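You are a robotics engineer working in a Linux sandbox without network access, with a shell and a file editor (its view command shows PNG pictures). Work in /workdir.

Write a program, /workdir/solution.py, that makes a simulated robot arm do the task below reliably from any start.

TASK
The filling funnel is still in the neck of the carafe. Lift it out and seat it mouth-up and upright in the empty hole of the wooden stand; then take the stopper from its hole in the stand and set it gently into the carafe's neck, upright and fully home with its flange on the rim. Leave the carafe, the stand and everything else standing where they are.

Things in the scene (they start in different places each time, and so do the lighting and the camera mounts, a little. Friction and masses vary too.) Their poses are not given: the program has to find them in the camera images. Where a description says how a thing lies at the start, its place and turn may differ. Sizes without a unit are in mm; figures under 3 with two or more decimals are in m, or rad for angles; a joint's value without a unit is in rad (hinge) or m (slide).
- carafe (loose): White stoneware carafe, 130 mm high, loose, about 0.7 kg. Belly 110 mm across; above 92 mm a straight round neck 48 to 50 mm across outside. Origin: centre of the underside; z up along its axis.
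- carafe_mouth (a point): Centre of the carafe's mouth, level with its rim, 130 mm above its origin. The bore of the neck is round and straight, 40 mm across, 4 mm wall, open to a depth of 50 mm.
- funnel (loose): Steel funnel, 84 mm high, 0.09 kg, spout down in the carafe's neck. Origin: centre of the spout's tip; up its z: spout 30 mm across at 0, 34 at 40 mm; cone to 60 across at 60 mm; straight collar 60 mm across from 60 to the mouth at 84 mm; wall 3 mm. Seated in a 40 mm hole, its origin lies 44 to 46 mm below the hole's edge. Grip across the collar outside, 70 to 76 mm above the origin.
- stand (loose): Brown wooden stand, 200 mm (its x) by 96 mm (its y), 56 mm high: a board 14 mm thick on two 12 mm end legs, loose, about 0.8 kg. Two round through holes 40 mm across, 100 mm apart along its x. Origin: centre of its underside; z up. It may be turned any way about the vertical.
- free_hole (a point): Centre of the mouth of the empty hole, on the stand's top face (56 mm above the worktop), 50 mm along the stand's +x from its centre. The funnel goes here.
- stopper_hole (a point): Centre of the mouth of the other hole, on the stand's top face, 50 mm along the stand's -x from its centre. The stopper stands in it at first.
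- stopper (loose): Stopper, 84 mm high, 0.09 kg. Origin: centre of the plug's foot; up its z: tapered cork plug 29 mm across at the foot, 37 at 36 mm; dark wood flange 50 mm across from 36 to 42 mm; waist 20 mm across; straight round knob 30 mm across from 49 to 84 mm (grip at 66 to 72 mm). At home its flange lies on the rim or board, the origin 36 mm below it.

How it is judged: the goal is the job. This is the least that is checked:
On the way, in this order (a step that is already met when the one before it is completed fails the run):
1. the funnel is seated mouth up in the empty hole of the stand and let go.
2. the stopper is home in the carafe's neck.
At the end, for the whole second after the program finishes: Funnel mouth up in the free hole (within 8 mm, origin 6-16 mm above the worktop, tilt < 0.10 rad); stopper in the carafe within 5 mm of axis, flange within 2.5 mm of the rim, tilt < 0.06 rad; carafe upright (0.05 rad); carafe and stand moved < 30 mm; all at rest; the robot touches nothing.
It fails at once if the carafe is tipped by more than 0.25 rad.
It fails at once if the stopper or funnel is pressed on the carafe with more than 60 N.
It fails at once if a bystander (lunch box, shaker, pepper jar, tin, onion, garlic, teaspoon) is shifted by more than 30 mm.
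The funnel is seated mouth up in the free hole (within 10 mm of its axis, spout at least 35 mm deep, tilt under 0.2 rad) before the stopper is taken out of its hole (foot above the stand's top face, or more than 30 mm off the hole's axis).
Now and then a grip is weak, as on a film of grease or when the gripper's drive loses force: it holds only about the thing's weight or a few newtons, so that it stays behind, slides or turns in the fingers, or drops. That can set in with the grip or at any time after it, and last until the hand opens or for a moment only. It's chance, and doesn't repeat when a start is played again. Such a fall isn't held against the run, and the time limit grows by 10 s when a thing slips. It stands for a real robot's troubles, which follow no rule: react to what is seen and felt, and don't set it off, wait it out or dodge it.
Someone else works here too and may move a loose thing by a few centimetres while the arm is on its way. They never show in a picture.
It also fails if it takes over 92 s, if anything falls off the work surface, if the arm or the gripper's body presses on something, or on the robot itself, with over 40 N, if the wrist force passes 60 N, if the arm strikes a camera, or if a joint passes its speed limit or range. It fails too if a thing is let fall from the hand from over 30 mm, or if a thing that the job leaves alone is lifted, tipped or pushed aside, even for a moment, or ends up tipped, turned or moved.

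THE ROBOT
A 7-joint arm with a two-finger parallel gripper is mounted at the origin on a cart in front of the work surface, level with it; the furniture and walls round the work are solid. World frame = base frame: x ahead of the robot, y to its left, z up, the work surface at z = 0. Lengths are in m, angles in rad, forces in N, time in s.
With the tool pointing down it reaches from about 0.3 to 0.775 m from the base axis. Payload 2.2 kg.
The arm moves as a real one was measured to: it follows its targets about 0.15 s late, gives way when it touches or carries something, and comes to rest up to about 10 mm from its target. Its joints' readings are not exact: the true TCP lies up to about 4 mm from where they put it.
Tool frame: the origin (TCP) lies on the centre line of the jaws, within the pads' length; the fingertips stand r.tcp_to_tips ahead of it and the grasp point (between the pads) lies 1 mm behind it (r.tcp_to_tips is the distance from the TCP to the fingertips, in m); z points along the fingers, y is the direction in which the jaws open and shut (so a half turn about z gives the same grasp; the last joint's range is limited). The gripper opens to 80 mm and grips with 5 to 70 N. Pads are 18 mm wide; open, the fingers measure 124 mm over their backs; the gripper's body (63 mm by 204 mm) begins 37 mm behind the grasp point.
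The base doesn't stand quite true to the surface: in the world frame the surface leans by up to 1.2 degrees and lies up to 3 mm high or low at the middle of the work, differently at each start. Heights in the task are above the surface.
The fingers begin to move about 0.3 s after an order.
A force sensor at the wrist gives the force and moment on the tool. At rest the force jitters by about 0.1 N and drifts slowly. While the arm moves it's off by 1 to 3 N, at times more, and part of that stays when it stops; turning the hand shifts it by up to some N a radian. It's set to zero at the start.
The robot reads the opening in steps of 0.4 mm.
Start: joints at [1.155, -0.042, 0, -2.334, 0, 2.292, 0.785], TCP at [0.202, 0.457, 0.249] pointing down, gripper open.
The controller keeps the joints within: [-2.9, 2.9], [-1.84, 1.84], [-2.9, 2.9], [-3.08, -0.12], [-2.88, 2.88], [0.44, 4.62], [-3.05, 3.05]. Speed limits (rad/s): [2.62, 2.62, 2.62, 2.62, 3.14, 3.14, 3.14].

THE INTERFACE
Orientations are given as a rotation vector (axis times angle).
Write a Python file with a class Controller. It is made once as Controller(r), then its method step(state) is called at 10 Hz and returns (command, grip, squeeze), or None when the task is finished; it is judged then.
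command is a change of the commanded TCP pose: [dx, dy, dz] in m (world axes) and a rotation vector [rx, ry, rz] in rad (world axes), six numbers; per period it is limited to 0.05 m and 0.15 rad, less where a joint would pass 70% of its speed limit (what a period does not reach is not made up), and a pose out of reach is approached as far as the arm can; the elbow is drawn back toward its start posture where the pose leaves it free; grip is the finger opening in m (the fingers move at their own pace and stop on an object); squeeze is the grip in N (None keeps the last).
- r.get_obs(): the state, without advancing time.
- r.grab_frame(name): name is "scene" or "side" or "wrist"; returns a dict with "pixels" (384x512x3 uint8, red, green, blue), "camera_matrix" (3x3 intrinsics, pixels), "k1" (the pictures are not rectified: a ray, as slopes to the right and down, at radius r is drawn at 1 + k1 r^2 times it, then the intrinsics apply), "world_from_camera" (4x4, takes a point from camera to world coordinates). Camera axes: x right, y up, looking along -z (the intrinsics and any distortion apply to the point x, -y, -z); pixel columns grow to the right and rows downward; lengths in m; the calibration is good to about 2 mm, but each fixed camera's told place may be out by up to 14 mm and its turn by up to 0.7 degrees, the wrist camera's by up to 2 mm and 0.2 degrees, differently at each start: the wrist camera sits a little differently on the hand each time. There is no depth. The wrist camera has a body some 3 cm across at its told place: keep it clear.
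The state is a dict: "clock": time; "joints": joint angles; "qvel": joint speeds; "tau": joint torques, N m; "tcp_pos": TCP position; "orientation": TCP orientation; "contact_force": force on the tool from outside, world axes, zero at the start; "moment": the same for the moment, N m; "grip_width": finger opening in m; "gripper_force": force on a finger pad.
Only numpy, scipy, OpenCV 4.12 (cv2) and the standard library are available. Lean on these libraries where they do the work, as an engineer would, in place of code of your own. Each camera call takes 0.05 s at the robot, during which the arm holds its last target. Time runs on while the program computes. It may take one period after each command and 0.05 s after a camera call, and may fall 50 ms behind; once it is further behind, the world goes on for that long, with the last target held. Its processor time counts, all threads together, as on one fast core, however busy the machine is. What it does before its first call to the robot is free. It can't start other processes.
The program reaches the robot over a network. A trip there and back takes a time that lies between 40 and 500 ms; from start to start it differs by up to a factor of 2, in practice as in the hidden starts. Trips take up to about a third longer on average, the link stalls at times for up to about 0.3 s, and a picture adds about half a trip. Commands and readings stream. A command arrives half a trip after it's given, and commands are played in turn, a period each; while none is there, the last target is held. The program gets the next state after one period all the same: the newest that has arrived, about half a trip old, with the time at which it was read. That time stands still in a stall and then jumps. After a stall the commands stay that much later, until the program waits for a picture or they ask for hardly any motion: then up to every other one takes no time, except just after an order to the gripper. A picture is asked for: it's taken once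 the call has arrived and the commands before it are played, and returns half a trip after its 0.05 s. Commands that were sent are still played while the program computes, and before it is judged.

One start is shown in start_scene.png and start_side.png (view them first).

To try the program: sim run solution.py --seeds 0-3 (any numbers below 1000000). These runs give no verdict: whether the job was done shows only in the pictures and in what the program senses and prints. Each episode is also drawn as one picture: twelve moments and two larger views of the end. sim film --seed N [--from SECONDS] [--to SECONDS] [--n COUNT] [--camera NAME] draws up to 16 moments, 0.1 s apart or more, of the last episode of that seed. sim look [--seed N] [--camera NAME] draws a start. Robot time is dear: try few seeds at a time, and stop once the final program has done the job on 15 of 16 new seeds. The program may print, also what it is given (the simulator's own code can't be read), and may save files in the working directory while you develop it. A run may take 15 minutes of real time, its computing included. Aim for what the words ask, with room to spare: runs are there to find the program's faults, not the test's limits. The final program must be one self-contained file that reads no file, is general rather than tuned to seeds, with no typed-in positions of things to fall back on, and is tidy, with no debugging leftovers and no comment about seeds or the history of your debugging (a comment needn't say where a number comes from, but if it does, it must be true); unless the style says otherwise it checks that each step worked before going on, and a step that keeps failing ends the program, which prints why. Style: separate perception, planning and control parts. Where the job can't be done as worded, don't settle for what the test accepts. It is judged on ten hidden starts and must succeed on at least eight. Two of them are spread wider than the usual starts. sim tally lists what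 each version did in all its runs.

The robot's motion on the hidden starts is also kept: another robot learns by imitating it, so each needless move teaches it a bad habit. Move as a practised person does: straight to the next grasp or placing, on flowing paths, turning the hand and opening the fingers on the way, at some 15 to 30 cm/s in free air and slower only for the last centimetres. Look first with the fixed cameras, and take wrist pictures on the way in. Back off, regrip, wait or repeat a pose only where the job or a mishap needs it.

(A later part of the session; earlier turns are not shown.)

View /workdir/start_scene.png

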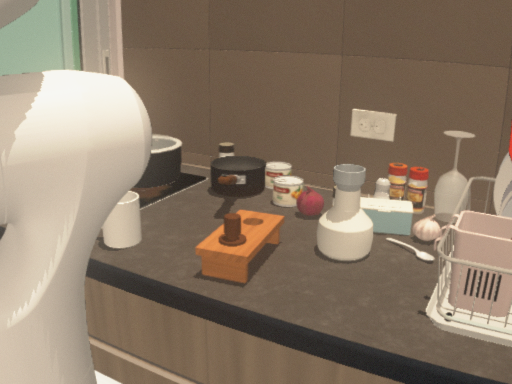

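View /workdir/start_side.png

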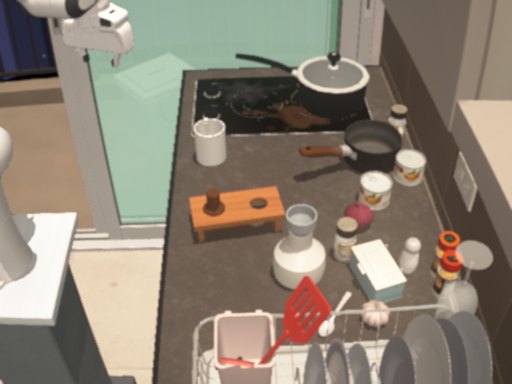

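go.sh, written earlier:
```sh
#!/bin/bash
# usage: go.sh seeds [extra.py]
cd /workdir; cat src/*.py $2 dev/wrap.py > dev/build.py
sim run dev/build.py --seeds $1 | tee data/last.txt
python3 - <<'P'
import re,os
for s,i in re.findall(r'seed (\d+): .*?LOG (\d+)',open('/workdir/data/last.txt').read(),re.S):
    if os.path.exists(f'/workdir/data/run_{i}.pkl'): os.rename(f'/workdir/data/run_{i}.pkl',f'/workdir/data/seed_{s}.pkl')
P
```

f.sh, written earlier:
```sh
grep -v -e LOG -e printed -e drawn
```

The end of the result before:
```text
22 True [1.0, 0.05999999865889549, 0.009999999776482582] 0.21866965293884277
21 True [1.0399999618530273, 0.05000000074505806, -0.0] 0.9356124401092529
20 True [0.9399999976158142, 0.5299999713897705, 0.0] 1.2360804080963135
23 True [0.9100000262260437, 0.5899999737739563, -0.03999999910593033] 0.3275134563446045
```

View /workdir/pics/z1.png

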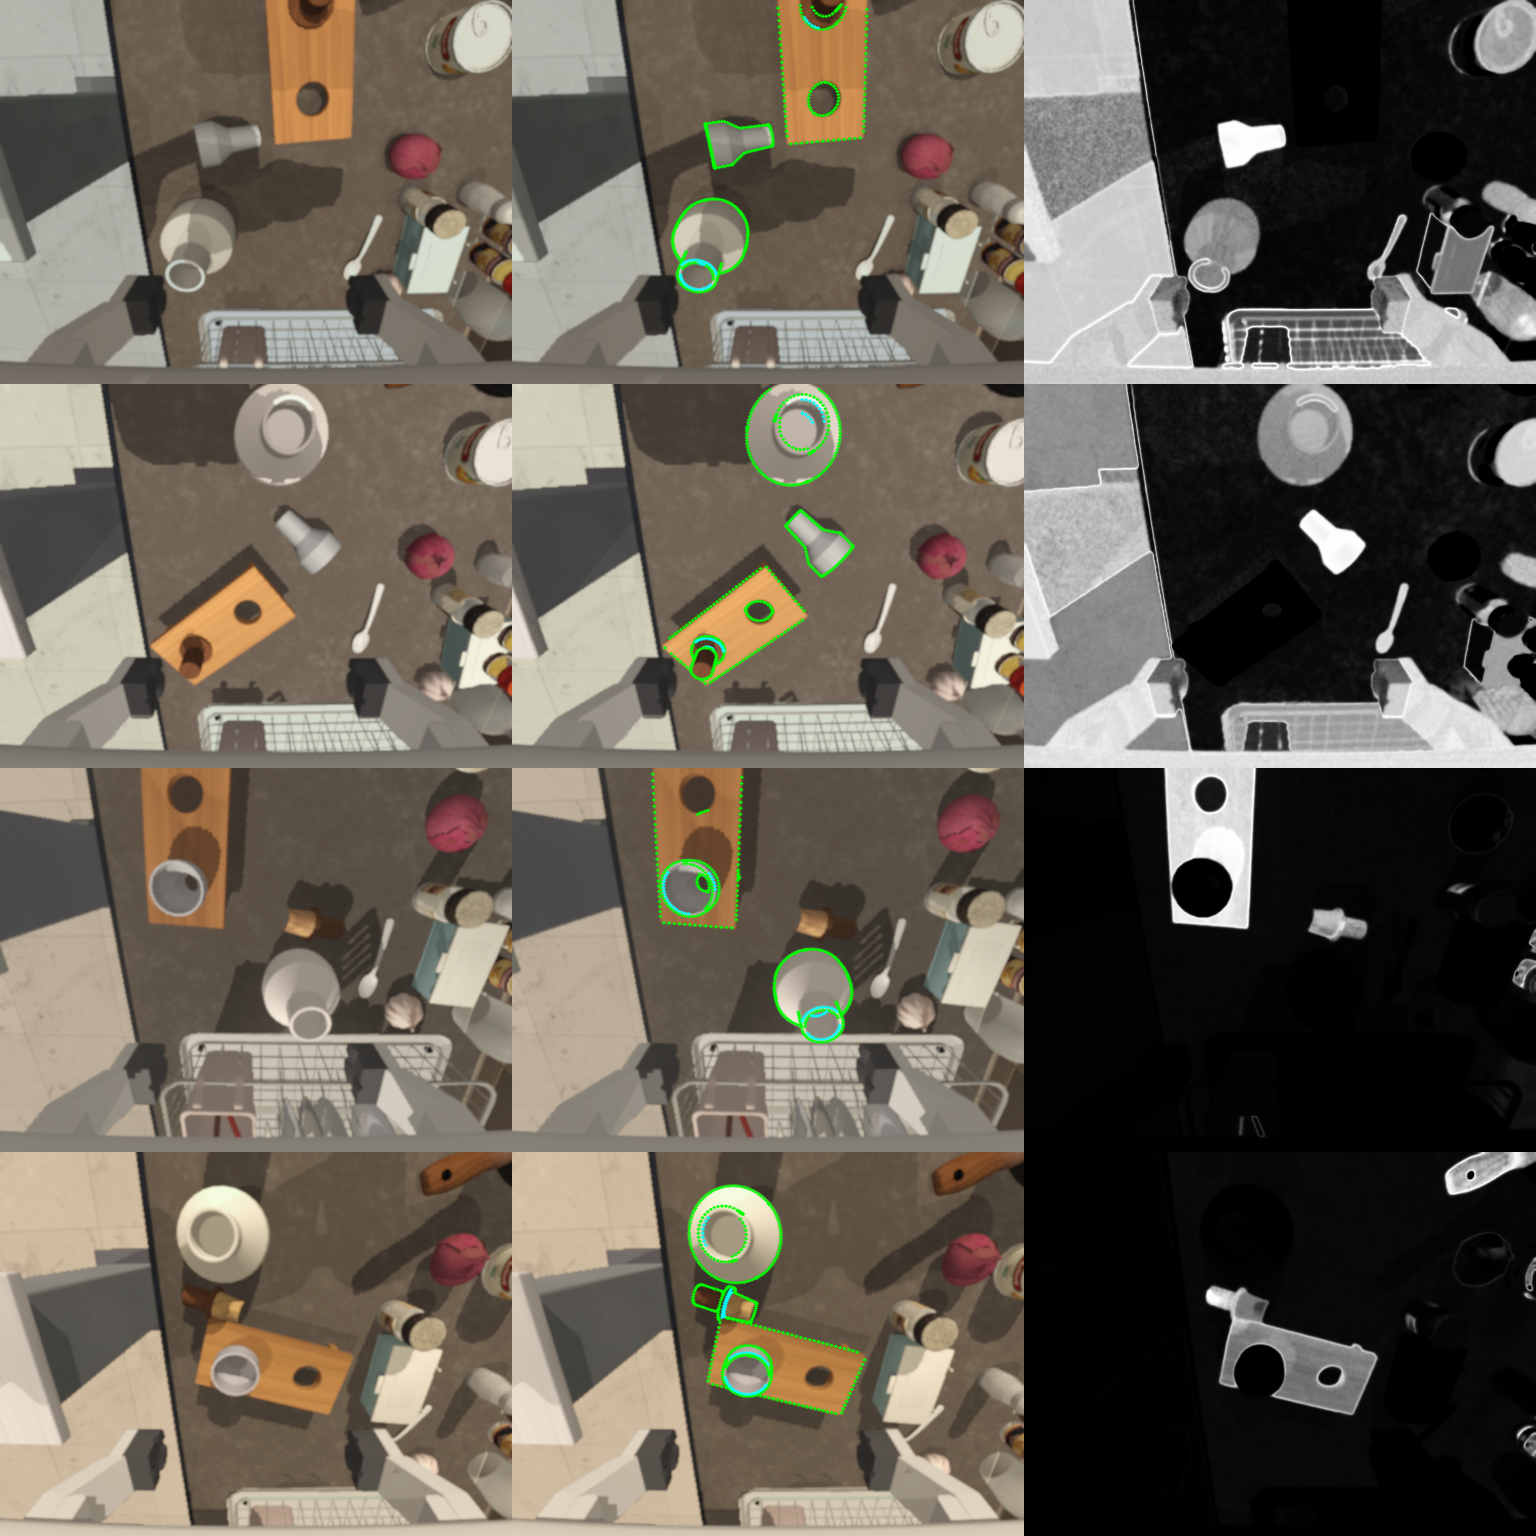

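```bash
cd /workdir && python3 - <<'E'
import re
s=open('src/d_clutter.py').read()
a=s.index('def search_fallen');b=s.index('class Clutter')
s=s[:a]+'''def colour_patches(picture, alike, shape, level, count):
    """Places at the given level where a shape would make the likeliest patches of its colour."""
    size = 0.014 * picture.focal / picture.eye[2]
    blobs = cv2.GaussianBlur(alike, (0, 0), size)
    blobs -= 0.7 * cv2.GaussianBlur(blobs, (0, 0), 3 * size)
    rays = [picture.ray((column, row)) for row, column in peaks(blobs, 14, 2 * int(2 * size) + 1)
            if blobs[row, column] > 0.05]
    places = [picture.eye + ray * (level + shape.radius - picture.eye[2]) / ray[2] - shape.radius * UP for ray in rays]
    return [place for place in places if 0.3 < np.hypot(*place[:2]) < 0.85][:count]


def credibility(picture, alike, shape, T, screens):
    """Near 1 if a shape at pose T would be mostly in sight, and the picture has its colour there."""
    body = [(shape, T)]
    seen, whole = (len(outline_of(picture, body, hiding).points) for hiding in (screens, ()))
    return ramp(seen / whole, 0.4, 0.65) * ramp(alike[silhouette(picture, body, 0)].mean(), 0.1, 0.3) if seen else 0.0


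def search_fallen(picture, part, tone, stand, screens):
    """Look for a part on the worktop or the stand: patches of its colour, tried in every resting pose."""
    shape, alike = part.shape, likeness(picture, tone)
    on_board = silhouette(picture, [(BOARD, stand)], 0)
    places = (colour_patches(picture, alike * ~silhouette(picture, screens, 0), shape, stand[2, 3], 4)
              + colour_patches(picture, alike * on_board, shape, stand[2, 3] + Board.TOP, 3))
    shifts = level_shifts(28 * MM, 3 * picture.eye[2] / picture.focal)
    headings = np.linspace(0, 2 * np.pi, 30, endpoint=False)
    attitudes = [(np.pi / 2, 0), (-np.pi / 2, 0), *product(part.slopes[:1], headings)]
    best = Fit(pose(), 0.0)
    for place in places:
        tries = {attitude: match(picture, [(shape, pose())], resting_pose(shape, place, *attitude), shifts, screens)
                 for attitude in attitudes}
        for slope, heading in sorted(tries, key=lambda attitude: -tries[attitude].support)[:3]:
            under = np.r_[carry(tries[slope, heading].pose, shape.centre)[:2], place[2]]
            for slope in part.slopes if slope in part.slopes else (slope,):
                fit = locate_part(picture, shape, resting_pose(shape, under, slope, heading), screens, LOOSE, 8 * MM)
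                support = fit.support * credibility(picture, alike, shape, fit.pose, screens)
                best = best_of([best, Fit(fit.pose, support)])
        if best.support > SURE:
            break
    return best


'''+s[b:]
a=s.index('        sockets = [(holder, pose(np.r_');b=s.index('        if fit.support < SURE:\n            fit = best_of([fit, search_fallen')
s=s[:a]+'''        alike = likeness(picture, self.tones[part])
        fits = [locate_part(picture, part.shape, raised(self.poses[holder] @ pose(mouth), -part.depth), others, LOOSE, 6 * MM)
                for holder, mouth in MOUTHS]
        fit = best_of(Fit(T, support * credibility(picture, alike, part.shape, T, others)) for T, support in fits)
'''+s[b:]
s=s.replace("search_fallen(picture, part, self.tones[part], self.poses[BOARD], others)","search_fallen(picture, alike, part, self.poses[BOARD], others)")
s=s.replace('''def search_fallen(picture, part, tone, stand, screens):''','''def search_fallen(picture, alike, part, stand, screens):''').replace("    shape, alike = part.shape, likeness(picture, tone)\n    on_board = silhouette","    shape, on_board = part.shape, silhouette")
open('src/d_clutter.py','w').write(s)
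s=open('src/a_geom.py').read()
s=s.replace('''# Poses of the two loose''','''MOUTHS = [(CARAFE, CARAFE.height * UP), *((BOARD, (side * Board.HOLE_X, 0, Board.TOP)) for side in (-1, 1))]

# Poses of the two loose''')
open('src/a_geom.py','w').write(s)
E
python3 dev/z.py
```

```text
22 True [1.0, 0.05999999865889549, 0.009999999776482582] [571.2  68.9  14.8] [-0.96, -0.14, 0.24] 0.2542102336883545
74 0.1199944019317627
    [0.14, -0.4, 0.4, 0.0] [21.4  9.1] 0.0251558958267679
    [-3.0, 0.4, 0.4, 0.0] [21.4  9.1] 0.0251558958267679
    [0.14, -0.6, 0.4, 0.0] [13.1  8.4] 0.2766484108688924
21 True [1.0399999618530273, 0.05000000074505806, -0.0] [605.8  95.4  20.6] [0.72, -0.65, 0.24] 0.7294483184814453
153 0.15909957885742188
    [2.41, -0.4, -0.2, 0.0] [18.4 19.4] 0.0
    [-0.73, 0.4, -0.2, 0.0] [18.4 19.4] 0.0
    [-0.73, 0.6, -0.4, 0.0] [14.8  9.8] 0.031414214107117436
20 True [0.9399999976158142, 0.5299999713897705, 0.0] [634.1 -58.6  21.5] [0.98, -0.2, -0.07] 1.283372402191162
19 0.09105205535888672
    [2.94, -1.0, 0.0, 0.3] [15.   4.1] 0.4120473940747109
    [2.94, -0.8, 0.0, 0.6] [24.5  8.2] 0.06610911905248687
    [2.94, -1.0, 0.0, 0.6] [15.   8.4] 0.12942343931636976
23 True [0.9100000262260437, 0.5899999737739563, -0.03999999910593033] [502.3  99.   29.8] [-0.94, 0.29, -0.16] 0.3975207805633545
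2 0.07347345352172852
    [5.99, -1.0, 0.0, 0.3] [10.5  0.3] 1.8793628278505201
    [5.99, -0.8, 0.0, 0.3] [7.2 0.1] 2.1186545487894994
23 True [0.9100000262260437, 0.5899999737739563, -0.03999999910593033] [503.5 100.3  38.1] [-0.94, 0.27, -0.23] 1.0974373817443848
0 0.06973958015441895
```

```bash
cd /workdir && cat > dev/z3.py <<'E'
from lib import *
d=pickle.load(open('data/seed_4.pkl','rb'));print(d['mount']*1e3)
f=d['pics'][0][1]
for head in np.arange(0,360,30):
  out=[]
  for yaw in (0.6,1.57,2.5):
    S=pose((.55,0,0),np.radians(head)*UP);T=S@STOPPER_IN_STAND
    h=raised(grasp_pose(THE_STOPPER,T,Grasp(yaw)),.06)
    p=Picture({**f,'world_from_camera':h@d['mount']})
    scr=placed(hand_model(.054),h)+[(BOARD,S),(STOPPER,T)]
    out.append(len(outline_of(p,[(FUNNEL,S@FUNNEL_IN_STAND)],scr).points))
  print(head,out)
for s in range(16):
    D=pickle.load(open(f'data/start_{s}.pkl','rb'))
    if s==0:print(type(D),list(D) if isinstance(D,dict) else len(D))
E
python3 dev/z3.py; cat dev/survey.py; python3 dev/survey.py | tail -40; cat data/last.txt | head -80
```

```text
[[  -0.2  929.6  368.6   79.7]
 [1000.     0.1    0.3   -0. ]
 [   0.3  368.6 -929.6  -84.2]
 [   0.     0.     0.  1000. ]]
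0 [125, 126, 58]
30 [63, 125, 87]
60 [108, 116, 124]
90 [127, 63, 129]
120 [124, 116, 103]
150 [81, 125, 63]
180 [62, 126, 129]
210 [103, 70, 123]
240 [71, 63, 138]
270 [60, 103, 56]
300 [126, 64, 75]
330 [122, 70, 101]
<class 'dict'> ['obs', 'scene', 'side', 'wrist']
from lib import *
ims=[]
_fuse=fuse
def fuse(p,f,h):
    r=_fuse(p,f,h);LOG.append('(%.2f %.2f>%.2f)'%(f[0].support,f[1].support,r.support));return r
seeds=[int(a) for a in sys.argv[1:]] or range(16)
for s in seeds:
    d=pickle.load(open(f'data/start_{s}.pkl','rb'));vs=[Picture(d[n]) for n in('scene','side')];LOG=[]
    t=time.time();c=survey_carafe(vs);t1=time.time();LOG.append('|');st=survey_stand(vs);t2=time.time()
    o=d['obs'];e=sideways_mount_error(Picture(d['wrist']),pose(o['tcp_pos'],o['orientation']),.08)
    print(s,c.pose[:2,3]*1e3,st.pose[:2,3]*1e3,'%.2f %.2f  mount %.2f'%(t1-t,t2-t1,e*1e3),*LOG)
    ims.append(np.hstack([draw(v,placed(CARAFE_WITH_FUNNEL,c.pose)+placed(STAND_WITH_STOPPER,st.pose),z=2)[200:680,120:920] for v in vs]))
cv2.imwrite('pics/z1.png',cv2.resize(np.vstack([np.hstack(ims[i*2:i*2+2]) for i in range(len(ims)//2)]),None,fx=.5,fy=.5,interpolation=cv2.INTER_AREA))
0 [506.3 216.6] [653.2   7.7] 0.12 0.18  mount -0.25 |
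1 [562.9 -17.3] [628.1 216.4] 0.10 0.16  mount 1.73 |
2 [498.8 167.6] [534.1 -89.6] 0.08 0.17  mount 0.25 |
3 [ 502.3 -118.2] [578.8 131.8] 0.33 0.15  mount 0.34 |
4 [564.  154.8] [488.6 -92.2] 0.09 0.18  mount 0.37 |
5 [ 571.2 -144.1] [622.1  78.6] 0.32 0.16  mount 0.01 |
6 [683.4 142.4] [ 535.1 -125.9] 0.09 0.17  mount -0.18 |
7 [ 611.9 -175.3] [541.8 302.2] 0.32 0.16  mount 0.97 |
8 [588.4 114.5] [547.3 -63.8] 0.10 0.17  mount 1.19 |
9 [ 638.4 -151.4] [596.7 242.6] 0.15 0.16  mount -0.33 |
10 [603.2 -24.8] [536.8 150.4] 0.10 0.17  mount 1.62 |
11 [578.6 183.3] [610.3 -75.4] 0.09 0.17  mount -0.02 |
12 [581.3 -47.7] [547.  175.7] 0.09 0.16  mount 0.55 |
13 [486.2 -50.6] [580.8 230.2] 0.10 0.15  mount -0.50 |
14 [520.9 -67.6] [469.9 232.1] 0.09 0.16  mount -0.06 |
15 [ 581.8 -157.6] [629.3 184.6] 0.32 0.16  mount 2.17 |
seed 20: ran (42.42 s, 3.32 s of it while the program computed)
  peaks (forces smoothed over 0.04 s; joint_speed as a share of its limit): {'wrist_N': 22.91, 'joint_speed': 0.46}
  printed:
    LOG 1799223489191920826
          relocate      0.85 [ 656. -156.    6.] d [-5.4  4.4  5.8] ax [-0.01  0.01  1.  ]
          locate_part   0.82 [ 656. -155.   91.] d [ 0.2 -0.1  0.2] ax [-0.02  0.01  1.  ]
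      5.9 descend arrived end [-1.2  0.8 -2.7] worst in last 35mm 3.7 F [-0.8  0.2  0. ] yaw/lean [1.57 0.  ]
          locate_held   0.88 [-1.  1. 71.] d [ 0.1 -0.1 -1. ] ax [ 0.01 -0.01 -1.  ]
          relocate      0.83 [510.  43.   3.] d [-2.5  7.5  3. ] ax [-0.  0.  1.]
     10.5 descend touched end [ 0.2 -0.6  3. ] worst in last 35mm 3.5 F [-2.9  1.   2.2] yaw/lean [ 1.57 -0.01]
          relocate      0.82 [511.  43.   3.] d [0.4 0.3 0.2] ax [-0.  0.  1.]
          locate_part   0.71 [515.  93.  22.] d [ 0.2  0.  -0.6] ax [-0.01  0.01  1.  ]
          locate_part   0.71 [515.  93.  21.] d [ 0.4 -0.4 -2. ] ax [-0.01  0.01  1.  ]
          locate_part   0.94 [507.  -7.  14.] d [ 0.3 -0.5 -0.8] ax [-0.01  0.    1.  ]
     13.3 descend arrived end [0.8 1.2 3.7] worst in last 35mm 2.3 F [-0.7 -0.2 -0.6] yaw/lean [1.57 0.  ]
    INJECT 0.03 0.15103041191243383
     16.1 s: the stopper has dropped
          relocate      0.72 [509.  42.   3.] d [-1.6 -0.7  0.2] ax [-0.  0.  1.]
          relocate      0.93 [ 657. -156.    6.] d [ 0.5 -0.3  0.2] ax [-0.01  0.01  1.  ]
          locate_part   0.43 [ 654. -157.   93.] d [-1.7 -1.8 -6.8] ax [0.03 0.04 1.  ]
          locate_part   0.45 [503.  -9.  22.] d [-2.6 -1.1 -1.3] ax [0.01 0.07 1.  ]
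          locate_part   0.46 [521.  92.  16.] d [ 8.1 -0.3 -6.9] ax [ 0.   -0.04  1.  ]
          fallen 0.66 [634. -57.  25.] [ 0.98 -0.2  -0.07]
          locate_part   0.81 [633. -53.  34.] d [-0.8  4.6  9. ] ax [ 0.96 -0.23 -0.16]
     22.0 descend blocked end [ 1.3  0.5 24.4] worst in last 35mm 0.0 F [ 3.2 -3.5 29.2] yaw/lean [ 2.91 -0.38]
     22.0 s: the hand met something on its way to the stopper
          locate_part   0.81 [633. -53.  36.] d [-0.1 -0.1  2. ] ax [ 0.96 -0.23 -0.18]
     24.3 descend arrived end [-0.4  0.   4.5] worst in last 35mm 1.8 F [ 0.9 -2.8  2.6] yaw/lean [ 2.91 -0.37]
          locate_held   0.73 [69.  0. 12.] d [ 1.5 -0.  -2.1] ax [-0.98 -0.   -0.18]
          relocate      0.47 [ 627. -153.    6.] d [-29.9   3.6   0.2] ax [-0.01  0.01  1.  ]
     30.4 descend blocked end [ 3.6  0.  42.7] worst in last 35mm 0.0 F [-2.2  1.2  5.7] yaw/lean [0.97 1.4 ]
          locate_held   0.72 [69.  0. 12.] d [-0.3 -0.1  0.3] ax [-0.98 -0.   -0.18]
     30.8 s: the stopper does not go in
          locate_held   0.68 [69.  0. 12.] d [ 0.3  0.1 -0.5] ax [-0.98 -0.   -0.18]
          relocate      0.56 [ 618. -158.    6.] d [-39.1  -1.6   0.1] ax [-0.01  0.01  1.  ]
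     32.7 descend blocked end [ 2.9 -1.1 42. ] worst in last 35mm 0.0 F [-0.4  1.4  5.3] yaw/lean [0.98 1.4 ]
          locate_held   0.67 [69.  0. 12.] d [-0.3 -0.   0.8] ax [-0.98 -0.   -0.19]
     32.9 s: the stopper does not go in
          locate_held   0.74 [69.  0. 12.] d [ 0.2  0.1 -0.7] ax [-0.98 -0.01 -0.18]
          relocate      0.40 [ 631. -154.    6.] d [12.9  4.1  0.2] ax [-0.01  0.01  1.  ]
     36.2 descend blocked end [ 0.5 -0.8 41.5] worst in last 35mm 0.0 F [-3.1 -0.8  5.4] yaw/lean [2.39 1.41]
          locate_held   0.71 [69. -0. 10.] d [-0.3 -0.4 -2.1] ax [-0.99 -0.   -0.15]
     36.5 s: the stopper does not go in
          locate_held   0.51 [69. -1. 10.] d [-0.3 -1.   0.7] ax [-0.99 -0.   -0.15]
          relocate      0.61 [ 634. -156.    6.] d [16.4  2.3 -0.1] ax [-0.01  0.01  1.  ]
     38.4 descend blocked end [ 2.7 -0.1 41.4] worst in last 35mm 0.0 F [-3.3  0.2  6.6] yaw/lean [2.39 1.44]
          locate_held   0.44 [64. -0. 13.] d [-4.7 -0.2  3.6] ax [-0.99 -0.   -0.16]
     38.6 s: the stopper does not go in
          locate_held   0.48 [67. -0. 15.] d [-1.6  0.   5.4] ax [-0.97 -0.   -0.22]
          relocate      0.55 [ 632. -158.    6.] d [-2.  -2.7  0.2] ax [-0.01  0.01  1.  ]
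     40.6 descend blocked end [ 0.4 -2.9 41.5] worst in last 35mm 0.0 F [-6.3 -0.2 11.1] yaw/lean [2.39 1.44]
          locate_held   0.43 [68. -0. 11.] d [-1.4 -0.2  1.5] ax [-0.99 -0.   -0.16]
     40.8 s: the stopper does not go in
    Stopped: the stopper does not go into its hole.
seed 21: ran (35.64 s, 2.31 s of it while the program computed)
  peaks (forces smoothed over 0.04 s; joint_speed as a share of its limit): {'wrist_N': 8.21, 'joint_speed': 0.45}
  printed:
    LOG 1799223489342316937
          relocate      0.88 [599. 193.   1.] d [4.1 2.1 1.1] ax [0.01 0.01 1.  ]
          locate_part   0.92 [599. 194.  86.] d [-0.1 -0.2  0. ] ax [0.01 0.01 1.  ]
      4.5 descend arrived end [-0.5  0.4  3.9] worst in last 35mm 1.0 F [ 0.4 -0.5 -0.5] yaw/lean [1.57 0.  ]
      5.5 s: the grip on the funnel is weak; putting it back
      6.5 descend touched end [-0.   0.2  4.5] worst in last 35mm 4.4 F [1.2 0.4 1.3] yaw/lean [1.57 0.  ]
          relocate      0.86 [599. 193.   1.] d [ 0.1 -0.7  0.2] ax [0.01 0.01 1.  ]
          locate_part   0.93 [600. 193.  86.] d [ 0.8 -0.5  0.1] ax [-0.    0.02  1.  ]
      8.8 descend arrived end [-0.2 -0.4  4. ] worst in last 35mm 1.4 F [-0.4  0.2 -1.3] yaw/lean [1.57 0.  ]
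    INJECT 0.06 0.04357661655239052
     10.8 s: the funnel has dropped
          relocate      0.62 [520. -66.   3.] d [3.5 0.5 2.8] ax [-0.  0.  1.]
          relocate      0.80 [598. 194.   1.] d [-0.3  1.8 -0.2] ax [0.01 0.01 1.  ]
          locate_part   0.26 [593. 200.  84.] d [-6.3  5.1 -1.7] ax [0.02 0.   1.  ]
          locate_part   0.20 [554. -33.  12.] d [-4.1  0.9 -1.9] ax [ 0.   -0.02  1.  ]
          locate_part   0.35 [478. -91.   7.] d [-3.4  6.5 -6.5] ax [ 0.   -0.03  1.  ]
          fallen 0.67 [606.  95.  21.] [ 0.72 -0.65  0.24]
          locate_part   0.81 [607.  96.  16.] d [ 1.7  0.3 -4.7] ax [ 0.74 -0.63  0.23]
     16.3 descend arrived end [-0.3  0.8  3.7] worst in last 35mm 3.7 F [-0.5  0.5 -0.6] yaw/lean [ 2.43 -0.75]
          locate_held   0.90 [44.  2. 62.] d [ 1.3  1.5 -0.5] ax [-0.55 -0.03 -0.83]
          relocate      0.41 [515. -62.   3.] d [-4.4  3.8  0.2] ax [-0.  0.  1.]
     23.5 descend touched end [-1.3  2.9  7.3] worst in last 35mm 2.5 F [-0.4  1.7  1.2] yaw/lean [-0.5   0.58]
          relocate      0.57 [519. -64.   3.] d [-1.   2.2  0.2] ax [-0.  0.  1.]
```

```bash
cd /workdir && python3 - <<'E'
s=open('src/d_clutter.py').read()
old='''        if fit.support < SEEN:
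            return False
        self.poses[holder], self.viewed_from'''
new='''        if fit.support < SEEN:
            unmoved = np.linalg.norm((fit.pose - self.poses[holder])[:2, 3]) < 8 * MM
            return last is not None and unmoved and fit.support > GLIMPSED
        self.poses[holder], self.viewed_from'''
assert old in s;s=s.replace(old,new)
old=s[s.index("        fits = [locate_part(picture, part.shape, raised("):s.index("        fit = best_of(Fit(T, support * cred")]
new='''        seats = [raised(self.poses[holder] @ pose(mouth), -part.depth) for holder, mouth in MOUTHS]
        fits = [locate_part(picture, part.shape, seat, others, LOOSE, 6 * MM) for seat in seats]
'''
s=s.replace(old,new)
old='''            self.tones[part] = tone_at(picture, carry(fit.pose, level_shifts(10 * MM, 2 * MM) + part.grip_height * UP))
'''
new='''            patch = level_shifts(10 * MM, 2 * MM) + part.grip_height * UP
            self.tones[part] = tone_at(picture, carry(fit.pose, patch))
'''
assert old in s;s=s.replace(old,new)
open('src/d_clutter.py','w').write(s)
s=open('src/c_find.py').read()
old="SURE, SEEN = 0.72, 0.55  # support at which a fit needs no rival, and at which it is believed at all\n"
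new="""# Support at which a fit needs no rival, at which it is believed, and at which it bears out what is expected:
SURE, SEEN, GLIMPSED = 0.72, 0.55, 0.35
"""
assert old in s;s=s.replace(old,new)
open('src/c_find.py','w').write(s)
E
cat > src/g_task.py <<'E'


# ---------------------------------------------------------------------- task

class GiveUp(Exception):
    """A step keeps failing; the message says which."""


class Controller:
    """Runs the job as a script of generators, each of which yields once per period."""

    ATTEMPTS = 5

    def __init__(self, robot):
        self.arm = Arm(robot.get_obs())
        self.cameras = Cameras(robot, self.arm)
        self.scene = None
        self.clear = 0.0        # height to rise to before moving sideways
        self.last_seen = None   # where to start looking if the part in work goes missing
        self.unchecked = None   # a part that has been let go but not yet seen at its home
        self.script = self.run()

    def step(self, state):
        self.arm.read(state)
        try:
            next(self.script)
        except StopIteration:
            return None
        except GiveUp as reason:
            print(f"Stopped: {reason}.")
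            return None
        return self.arm.command()

    def report(self, message):
        print(f"{self.arm.state['clock']:5.1f} s: {message}")

    def run(self):
        self.survey()
        attempts = dict.fromkeys(PARTS, 0)
        while part := next((part for part in PARTS if not self.scene.is_home(part)), None):
            if self.scene.parts[part] is None:
                yield from self.search(part)
                continue
            attempts[part] += 1
            if attempts[part] > self.ATTEMPTS:
                raise GiveUp(f"the {part.name} is not seated after {self.ATTEMPTS} attempts")
            held = yield from self.pick(part)
            if held is not None:
                yield from self.place(part, held)
            if all(map(self.scene.is_home, PARTS)) and self.unchecked:
                yield from self.withdraw()
        self.report("done: the funnel is in the stand and the stopper is in the carafe")

    def survey(self):
        for _ in range(self.ATTEMPTS):
            self.scene = Scene(self.cameras.fixed())
            if self.scene.support > GLIMPSED:
                return
        raise GiveUp("the fixed cameras do not show both the carafe and the stand")

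    def first_reachable(self, options, what):
        """The first of the (choice, path, goal) options that the arm can follow all the way."""
        for choice, path, goal in options:
            if joints_after(self.arm.drag.joints, path + plan_descent(path[-1], goal, goal[2, 3])) is not None:
                return choice, path
        raise GiveUp(f"there is no room or reach for the hand at {what}")

    def travel(self, path, opening):
        """Follow a path with the hand empty, setting the fingers once they are clear."""
        for reference in path:
            if reference[2, 3] >= self.clear:
                self.arm.opening = opening
            self.arm.move_to(reference)
            yield
        self.arm.opening, self.clear = opening, 0.0

    def check_seated(self, picture, screens):
        """Whether the part let go last, if there is one to check, is seen to sit at its home."""
        part, self.unchecked = self.unchecked, None
        if part and not (self.scene.see_part(picture, part, screens) and self.scene.is_home(part)):
            self.report(f"the {part.name} is not seen to be seated")
            return False
        return True

    def pick(self, part):
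        """Take the part from where it is; returns its pose in the tool frame, or None."""
        arm, scene = self.arm, self.scene
        socket, expected = scene.sockets[part], scene.parts[part]
        self.last_seen = expected[:3, 3]
        choice, path = self.first_reachable(grasp_approaches(part, scene, arm.reference, self.clear),
                                            f"the {part.name}")
        yield from self.travel(path, part.opening)

        picture, _, screens = self.cameras.wrist()
        if socket:
            scene.see_holder(picture, socket[0], screens)
        if not self.check_seated(picture, screens):
            return None
        if not scene.see_part(picture, part, screens):
            self.report(f"the {part.name} is not where it was")
            return None
        found = scene.parts[part]
        grasp = grasp_pose(part, found, choice)
        if (scene.is_home(part) or np.linalg.norm(found[:3, 2] - expected[:3, 2]) > 0.25
                or not has_room(grasp, part.opening, scene, [part.shape])):
            self.report(f"the {part.name} does not lie as expected")
            return None

        self.clear = grasp[2, 3] + (40 * MM if socket else 0.13)
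        entry = grasp[2, 3] + (22 * MM if socket else 60 * MM)
        if (yield from arm.descend(plan_descent(arm.reference, grasp, entry))) != "arrived":
            self.report(f"the hand met something on its way to the {part.name}")
            return None
        if not (yield from arm.close_on(part.width)):
            self.report(f"no firm grip on the {part.name}")
            yield from arm.let_go(part.width)
            return None
        return held_pose(part, found, choice, arm.hand)

    def place(self, part, held):
        """Carry the held part to its home and seat it; the scene tells afterwards where it ended up."""
        arm, scene = self.arm, self.scene
        grasp, taken_from = arm.reference, (scene.sockets[part], scene.parts[part])
        scene.put(part)
        self.clear = max(grasp[2, 3] + part.depth + 5 * MM, 0.16)

        def over_origin(hand):
            return np.linalg.norm((hand - grasp)[:2, 3]) < 4 * MM

        def slipping():
            return not arm.holds(part.width) or (over_origin(arm.reference) and not arm.grips_firmly())

        shunned, look_height = [], part.depth + 42 * MM
        for _ in range(self.ATTEMPTS):
            options = seat_approaches(part, held, scene, arm.reference, self.clear, look_height, shunned)
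            yaw, path = self.first_reachable(options, f"the {part.name}'s seat")
            if not (yield from arm.follow(path, slipping)):
                if arm.holds(part.width):
                    self.report(f"the grip on the {part.name} is weak; putting it back")
                    yield from self.lower(part, grasp)
                elif over_origin(arm.hand):
                    self.report(f"the {part.name} stayed behind")
                else:
                    break
                yield from self.release(part)
                scene.put(part, *taken_from)
                return

            picture, hand, screens = self.cameras.wrist()
            if not arm.holds(part.width):
                break
            held = locate_held(picture, part.shape, hand, arm.width, held)
            screens.append((part.shape, hand @ held))
            if not scene.see_holder(picture, part.home[0], screens):
                self.report(f"the {part.name}'s seat is not in sight")
                look_height += 25 * MM
                continue
            if part.home[0] is BOARD:
                scene.note_clutter(picture, screens)
            goal = seating_pose(held, scene.seat(part.home), yaw)
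            offset = difference(arm.reference, goal)
            self.clear = goal[2, 3] + part.depth + 20 * MM
            if (np.linalg.norm(offset[3:]) > 0.15 or offset[2] < part.depth + 18 * MM
                    or not has_room(goal, part.width + RELEASE_GAP, scene)):
                self.report(f"the {part.name} or its seat has shifted")
                continue

            outcome = yield from self.lower(part, goal)
            if outcome == "stopped":
                break
            if outcome == "blocked":
                picture, hand, _ = self.cameras.wrist()
                held = locate_held(picture, part.shape, hand, arm.width, held)
                if not scene.is_seated(part, part.home, hand @ held):
                    self.report(f"the {part.name} does not go in")
                    if arm.hand[2, 3] < goal[2, 3] + part.depth - 10 * MM:  # past the rim: the hand is in the way
                        shunned.append(yaw)
                    continue
            yield from self.release(part)
            scene.put(part, part.home)
            self.unchecked = part
            return
        else:
            raise GiveUp(f"the {part.name} cannot be put into its hole")
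        self.report(f"the {part.name} has dropped")
        yield from self.release(part)

    def lower(self, part, goal):
        """Lower the held part until it is felt to sit, which should be with the hand at the goal."""
        arm, height = self.arm, goal[2, 3]
        path = plan_descent(arm.reference, raised(goal, -4 * MM), height + part.depth + 3 * MM, 8 * MM)
        return (yield from arm.descend(path, lambda: not arm.holds(part.width), height + 6 * MM))

    def release(self, part):
        self.clear = self.arm.reference[2, 3] + 28 * MM
        self.last_seen = self.arm.hand[:3, 3]
        yield from self.arm.let_go(part.width)

    def withdraw(self):
        """Lift the hand away from the part let go last and check that it sits as it should."""
        arm = self.arm
        path = plan_transit(arm.reference, raised(arm.reference, 0.06), self.clear, 0.0, end_speed=0.0)
        yield from self.travel(path, arm.opening)
        picture, _, screens = self.cameras.wrist()
        self.scene.see_holder(picture, self.unchecked.home[0], screens)
        self.check_seated(picture, screens)

    def search(self, part):
        """Look over the worktop from above for a part that is missing."""
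        arm, scene = self.arm, self.scene
        for lookout in lookouts(self.last_seen, scene):
            path = plan_transit(arm.reference, lookout, self.clear, CARRY_HEIGHT, end_speed=0.0)
            yield from self.travel(path, 0.08)
            picture, _, screens = self.cameras.wrist()
            for holder in (BOARD, CARAFE):
                scene.see_holder(picture, holder, screens)
            found = scene.find_part(picture, part, screens)
            scene.note_clutter(picture, screens)
            if found:
                return
        raise GiveUp(f"the {part.name} is nowhere to be seen")
E
python3 - <<'E'
s=open('/workdir/src/e_plan.py').read()
old=s[s.index("def seating_pose"):s.index("def seating_pose")+1]
s=s.replace('''def seating_pose(held''','''def grasp_approaches(part, scene, present, clear):
    """(grasp, path to just above it, tool pose for it) for each way of taking the part, best first."""
    socket = scene.sockets[part]
    for grasp in grasp_choices(part, scene, present):
        goal = grasp_pose(part, scene.parts[part], grasp)
        hover = raised(goal, 0.06 if socket else 0.09)
        hole_to_hole = socket and socket[0] is BOARD and present[2, 3] < 0.12
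        cruise = hover[2, 3] + 5 * MM if hole_to_hole else CARRY_HEIGHT + 0.01
        yield grasp, plan_transit(present, hover, clear, cruise, 0.0 if socket else 0.17), goal


def seating_pose(held''')
s=s.replace('''def lookouts(''','''def seat_approaches(part, held, scene, present, clear, look_height, shunned):
    """(yaw, path to above the seat, tool pose at it) for each way of seating the held part, best first."""
    for yaw in seating_choices(part, held, scene, present, shunned):
        goal = seating_pose(held, scene.seat(part.home), yaw)
        yield yaw, plan_transit(present, look_pose(goal, look_height), clear, CARRY_HEIGHT), goal


def lookouts(''')
open('/workdir/src/e_plan.py','w').write(s)
s=open('/workdir/src/c_find.py').read()
s=s.replace("    return Fit(inverse(hand) @ fit.pose @ held, fit.support)\n","    return inverse(hand) @ fit.pose @ held if fit.support > SEEN else held\n")
open('/workdir/src/c_find.py','w').write(s)
s=open('/workdir/dev/wrap.py').read()
s=s.replace("        r=f(*a,**k);ref=a[4] if name=='locate_held' else a[2]\n","        r=f(*a,**k);ref=a[4] if name=='locate_held' else a[2]\n        if name=='locate_held':print('      held', 'UNSEEN' if r is ref else '',(r[:3,3]*1e3).round(),((r-ref)[:3,3]*1e3).round(1),r[:3,2].round(2));return r\n")
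open('/workdir/dev/wrap.py','w').write(s)
E
python3 dev/z.py | head -3; sim --help; sim look --help; time sim look --seed 200 --camera scene; ls -t | head
```

```text
22 True [1.0, 0.05999999865889549, 0.009999999776482582] [571.2  68.9  14.8] [-0.96, -0.14, 0.24] 0.2555522918701172
74 0.12474942207336426
    [0.14, -0.4, 0.4, 0.0] [21.4  9.1] 0.0251558958267679
usage: sim [-h] {run,look,film,tally} ...

positional arguments:
  {run,look,film,tally}

options:
  -h, --help            show this help message and exit
usage: sim look [-h] [--seed SEED] [--camera CAMERA]

options:
  -h, --help       show this help message and exit
  --seed SEED
  --camera CAMERA
picture: /workdir/pics/look_6.png
pics
dev
data
src
start_scene.png
start_side.png

real	0m3.348s
user	0m0.028s
sys	0m0.004s
```

```bash
cd /workdir && dev/go.sh 30-33 | sh dev/f.sh; python3 -c "
import cv2;print(cv2.imread('pics/look_6.png').shape)"; ls pics | head -50
```

```text
seed 30: ran (19.42 s, 1.12 s of it while the program computed)
  peaks (forces smoothed over 0.04 s; joint_speed as a share of its limit): {'wrist_N': 6.09, 'joint_speed': 0.29}
          relocate      0.93 [540. 121.  -4.] d [ 0.4 -4.7 -4.1] ax [-0.01  0.01  1.  ]
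          locate_part   0.96 [539. 121.  81.] d [0.1 0.1 0.1] ax [-0.01  0.01  1.  ]
      4.2 descend arrived end [-0.5 -0.5  3.9] worst in last 35mm 2.1 F [-0.4  0.6  0.1] yaw/lean [1.57 0.  ]
          held  [-0.  1. 68.] [ 0.6 -0.1 -1.6] [ 0.01 -0.01 -1.  ]
          relocate      0.71 [608. -69.   1.] d [-1.8 -6.2  1.4] ax [0. 0. 1.]
      9.0 descend touched end [ 0.3 -0.2  3.1] worst in last 35mm 2.3 F [-1.6 -0.4  1.9] yaw/lean [ 1.57 -0.01]
          relocate      0.60 [607. -70.   2.] d [-0.6 -0.7  0.2] ax [0. 0. 1.]
          locate_part   0.78 [618. -22.  12.] d [-0.4 -0.2 -0.4] ax [-0.    0.01  1.  ]
          locate_part   0.74 [ 596. -120.   22.] d [ 0.3 -0.8 -0.1] ax [-0.01 -0.    1.  ]
     12.2 descend arrived end [-1.1 -0.8  4.6] worst in last 35mm 2.3 F [-0.4  0.   0.5] yaw/lean [1.57 0.  ]
          held  [ 1.  1. 66.] [ 0.9 -0.2 -0.5] [ 0.01 -0.01 -1.  ]
          relocate      0.78 [539. 122.  -4.] d [-1.2  1.6  0.2] ax [-0.01  0.01  1.  ]
     16.6 descend touched end [-0.2  0.5  6.3] worst in last 35mm 1.2 F [-1.1 -0.2  2. ] yaw/lean [ 1.57 -0.  ]
          relocate      0.60 [539. 121.  -4.] d [ 0.2 -0.9  0.2] ax [-0.01  0.01  1.  ]
          locate_part   0.77 [538. 123.  92.] d [-0.4  1.4  1.2] ax [-0.02 -0.01  1.  ]
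     18.0 s: done: the funnel is in the stand and the stopper is in the carafe
seed 31: ran (21.0 s, 0.97 s of it while the program computed)
  peaks (forces smoothed over 0.04 s; joint_speed as a share of its limit): {'wrist_N': 6.42, 'joint_speed': 0.28}
          relocate      0.86 [485. -16.  -3.] d [17.7  3.8 -2.6] ax [-0.02 -0.    1.  ]
          locate_part   0.90 [483. -16.  83.] d [0.2 0.2 0.1] ax [-0.02 -0.    1.  ]
      4.5 descend arrived end [-0.8 -0.2  4.6] worst in last 35mm 2.0 F [ 0.2 -0.1 -0.3] yaw/lean [1.57 0.  ]
          held  [-1.  2. 69.] [-0.2 -0.  -1.3] [-0.   -0.02 -1.  ]
          relocate      0.70 [566. 182.   1.] d [17.6  4.5  0.8] ax [ 0. -0.  1.]
      9.5 descend touched end [-0.2 -0.6  6.3] worst in last 35mm 1.0 F [-1.9  0.7  1.6] yaw/lean [1.57 0.  ]
          relocate      0.54 [564. 182.   1.] d [-1.7  0.4  0.2] ax [ 0. -0.  1.]
          locate_part   0.79 [534. 223.  12.] d [-3.7  0.2 -0.1] ax [0.03 0.   1.  ]
          locate_part   0.77 [594. 140.  21.] d [-0.7 -0.   0.7] ax [-0.02 -0.02  1.  ]
     13.6 descend arrived end [-0.8 -0.8 -1.4] worst in last 35mm 2.7 F [-0.6  0.5  0.1] yaw/lean [1.57 0.  ]
          held  [ 2.  1. 65.] [ 0.2  0.1 -1.6] [-0.01 -0.02 -1.  ]
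          relocate      0.76 [485. -16.  -2.] d [-0.  -0.3  0.2] ax [-0.02 -0.    1.  ]
     18.2 descend touched end [-0.1 -0.6  5.6] worst in last 35mm 0.9 F [-1.5 -0.2  2. ] yaw/lean [1.57 0.01]
          relocate      0.77 [485. -16.  -2.] d [ 0.  -0.5  0.2] ax [-0.02 -0.    1.  ]
          locate_part   0.90 [483. -16.  93.] d [0.2 0.3 0.8] ax [-0.02 -0.01  1.  ]
     19.6 s: done: the funnel is in the stand and the stopper is in the carafe
seed 32: ran (49.56 s, 4.3 s of it while the program computed)
  peaks (forces smoothed over 0.04 s; joint_speed as a share of its limit): {'wrist_N': 19.65, 'joint_speed': 0.38}
          relocate      0.81 [ 562. -159.    1.] d [  1.7 -13.2   0.7] ax [-0.01  0.    1.  ]
          locate_part   0.81 [ 561. -159.   86.] d [-0.2 -0.6 -0.1] ax [-0.01  0.01  1.  ]
      5.8 descend arrived end [-0.4  0.5 -3.6] worst in last 35mm 2.9 F [ 0.6 -0.5  0.3] yaw/lean [1.57 0.  ]
          held  [ 2. -0. 69.] [ 2.6 -0.4 -2.5] [-0.01  0.   -1.  ]
          relocate      0.72 [687. 178.   4.] d [ -3.  -12.4   4.4] ax [0. 0. 1.]
     11.1 descend touched end [-0.2 -1.   6.8] worst in last 35mm 2.4 F [-0.4  0.1  1.3] yaw/lean [0.82 0.02]
          relocate      0.59 [689. 175.   5.] d [ 2.  -3.7  0.2] ax [0. 0. 1.]
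          locate_part   0.31 [674. 221.  16.] d [-0.2 -1.8  0.1] ax [-0. -0.  1.]
          locate_part   0.42 [674. 220.  19.] d [-0.5 -2.3  3.7] ax [-0.02 -0.    1.  ]
     13.1 s: the funnel is not seen to be seated
          relocate      0.67 [688. 177.   7.] d [-1.6  2.   2.6] ax [-0.  0.  1.]
          relocate      0.75 [ 559. -161.    2.] d [-2.6 -2.1  1. ] ax [-0.01  0.    1.  ]
          locate_part   0.40 [ 561. -159.   82.] d [ 3.4  1.7 -4.8] ax [-0.01  0.01  1.  ]
          locate_part   0.20 [706. 123.  25.] d [ 4.3 -5.9  7. ] ax [-0.01 -0.03  1.  ]
          locate_part   0.72 [667. 223.  24.] d [-6.1 -1.4  6.2] ax [ 0.04 -0.04  1.  ]
          locate_part   0.59 [674. 223.  12.] d [  6.8   0.2 -12.1] ax [-0.04 -0.02  1.  ]
     18.9 descend arrived end [-0.7 -0.3  3.2] worst in last 35mm 0.9 F [ 0.7 -0.1  0. ] yaw/lean [1.57 0.  ]
          held  [10.  4. 66.] [ 8.8  1.6 -6.3] [-0.14 -0.06 -0.99]
          relocate      0.71 [689. 176.   8.] d [ 1.7 -0.7  1.1] ax [-0.  0.  1.]
     22.4 descend blocked end [-0.2 -2.  22.2] worst in last 35mm 0.6 F [-5.9 -3.3  4.7] yaw/lean [1.58 0.15]
          held  [12.  4. 65.] [ 1.5  0.  -0.4] [-0.16 -0.06 -0.98]
     22.6 s: the funnel does not go in
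          held  [10.  4. 66.] [-1.6  0.1  0.2] [-0.14 -0.06 -0.99]
          relocate      0.79 [689. 177.   5.] d [-0.5  1.4 -2.9] ax [-0.  0.  1.]
     25.7 descend blocked end [ 0.7  0.2 29.9] worst in last 35mm 0.5 F [-7.7 -2.4 11. ] yaw/lean [2.33 0.14]
          held  [10.  4. 65.] [-0.2  0.1 -0.1] [-0.14 -0.06 -0.99]
     25.9 s: the funnel does not go in
          held  [10.  4. 66.] [ 0.3 -0.1  0.1] [-0.14 -0.06 -0.99]
          relocate      0.65 [688. 177.   5.] d [-1.2  0.2 -0. ] ax [-0.  0.  1.]
     30.3 descend touched end [-2.7 -1.8  6.1] worst in last 35mm 3.5 F [-2.4 -1.8  2.9] yaw/lean [0.98 0.14]
          relocate      0.59 [689. 175.   6.] d [ 1.2 -2.7  0.8] ax [-0.  0.  1.]
          locate_part   0.27 [674. 222.  17.] d [ 0.2 -0.8  0.1] ax [-0.02  0.01  1.  ]
          locate_part   0.46 [676. 223.  21.] d [2.1 0.2 3.7] ax [-0.03 -0.01  1.  ]
     32.6 s: the funnel is not seen to be seated
          relocate      0.68 [687. 175.   7.] d [-1.8  0.6  0.7] ax [-0.  0.  1.]
          relocate      0.75 [ 559. -161.    2.] d [ 0. -0. -0.] ax [-0.01  0.    1.  ]
          locate_part   0.37 [ 560. -158.   82.] d [ 2.2  3.1 -4.7] ax [ 0.01 -0.01  1.  ]
          locate_part   0.24 [704. 123.  25.] d [ 2.4 -5.1  6.7] ax [ 0.01 -0.04  1.  ]
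          locate_part   0.78 [670. 224.  24.] d [-1.3  0.7  6.7] ax [-0.02 -0.03  1.  ]
          locate_part   0.73 [677. 227.  12.] d [  6.3   2.9 -12. ] ax [-0.08 -0.06  1.  ]
     38.5 descend arrived end [-0.7 -0.2  4.3] worst in last 35mm 0.8 F [ 0.6  0.2 -0.1] yaw/lean [1.57 0.  ]
          held  [ 4.  5. 68.] [ 0.1 -0.4 -3.9] [-0.05 -0.08 -1.  ]
          relocate      0.69 [688. 175.   8.] d [ 1.5 -0.4  0.7] ax [-0.  0.  1.]
     42.7 descend touched end [-2.1 -0.8  1.7] worst in last 35mm 3.7 F [-2.1  0.2  1.8] yaw/lean [1.57 0.06]
          relocate      0.58 [686. 175.   7.] d [-2.2 -0.2 -0.2] ax [-0.  0.  1.]
          locate_part   0.42 [670. 223.  18.] d [-0.5  0.9 -0.4] ax [ 0.01 -0.01  1.  ]
          locate_part   0.49 [667. 221.  22.] d [-3.1 -1.   4.1] ax [0.04 0.   1.  ]
     45.0 s: the funnel is not seen to be seated
          relocate      0.69 [684. 175.   7.] d [-2.1  0.6 -0.2] ax [-0.01  0.    1.  ]
          relocate      0.72 [ 559. -161.    2.] d [0.1 0.3 0.2] ax [-0.01  0.    1.  ]
          locate_part   0.47 [ 562. -157.   82.] d [ 4.2  3.4 -5. ] ax [-0.02 -0.    1.  ]
          locate_part   0.24 [703. 122.  25.] d [ 3.4 -5.7  6.8] ax [ 0.   -0.04  1.  ]
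          locate_part   0.61 [666. 224.  24.] d [-1.5  0.9  6.4] ax [ 0.04 -0.02  1.  ]
          fallen 0.72 [670. 224. 155.] [-0.02  0.01 -1.  ]
    Stopped: there is no room or reach for the hand at the funnel.
seed 33: ran (20.68 s, 0.39 s of it while the program computed)
  peaks (forces smoothed over 0.04 s; joint_speed as a share of its limit): {'wrist_N': 5.65, 'joint_speed': 0.28}
          relocate      0.87 [606.   3.  -2.] d [ 3.4 10.  -1.8] ax [0.01 0.   1.  ]
          locate_part   0.95 [607.   3.  83.] d [-0.1 -0.   0.1] ax [0.01 0.   1.  ]
      4.8 descend arrived end [-0.9  1.2 -1.8] worst in last 35mm 1.9 F [-0.3  0.5 -0.5] yaw/lean [1.57 0.  ]
          held  [-0. -1. 68.] [ 0.1 -0.3 -1.5] [ 0.    0.02 -1.  ]
          relocate      0.82 [544. 250.   0.] d [ 2.8 14.1  0.1] ax [0.01 0.   1.  ]
      9.8 descend touched end [ 0.3 -1.2  2.9] worst in last 35mm 2.1 F [-0.9 -1.   1.8] yaw/lean [ 1.57 -0.  ]
          relocate      0.82 [544. 248.   0.] d [-0.6 -1.2  0.1] ax [0.01 0.   1.  ]
          locate_part   0.80 [580. 284.  10.] d [ 0.5  0.5 -1.1] ax [ 0. -0.  1.]
          locate_part   0.84 [508. 214.  21.] d [-0.1  0.5 -0. ] ax [ 0.01 -0.    1.  ]
     13.4 descend arrived end [ 0.9 -1.4 -1.5] worst in last 35mm 2.7 F [-0.1 -0.2  0. ] yaw/lean [1.57 0.  ]
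          held  [-0. -1. 67.] [-0.3 -0.2  0.4] [ 0.01  0.01 -1.  ]
          relocate      0.74 [606.   2.  -2.] d [-0.1 -1.4  0.2] ax [0.01 0.   1.  ]
     17.9 descend touched end [-0.6  0.9  5.6] worst in last 35mm 1.4 F [-0.8 -0.2  2. ] yaw/lean [ 1.57 -0.  ]
          relocate      0.72 [606.   2.  -1.] d [-0.7  0.2  0.2] ax [0.01 0.   1.  ]
          locate_part   0.77 [607.   2.  93.] d [-0.1  0.4  0.6] ax [ 0.01 -0.01  1.  ]
     19.3 s: done: the funnel is in the stand and the stopper is in the carafe
4 run
(384, 512, 3)
film_19_0.png
film_20_3.png
film_21_6.png
film_24_0.png
film_24_1.png
film_24_2.png
film_32_10.png
film_32_3.png
film_32_4.png
film_32_5.png
film_32_6.png
film_32_7.png
film_32_8.png
film_32_9.png
film_40_11.png
film_40_4.png
film_40_5.png
film_40_9.png
film_44_20.png
film_44_21.png
film_44_22.png
film_44_23.png
film_48_30.png
film_48_31.png
film_48_32.png
film_48_33.png
look_1.png
look_2.png
look_3.png
look_4.png
look_5.png
look_6.png
m_scene.png
m_side.png
part_0_20.png
part_1_23.png
z1.png
z2.png
```

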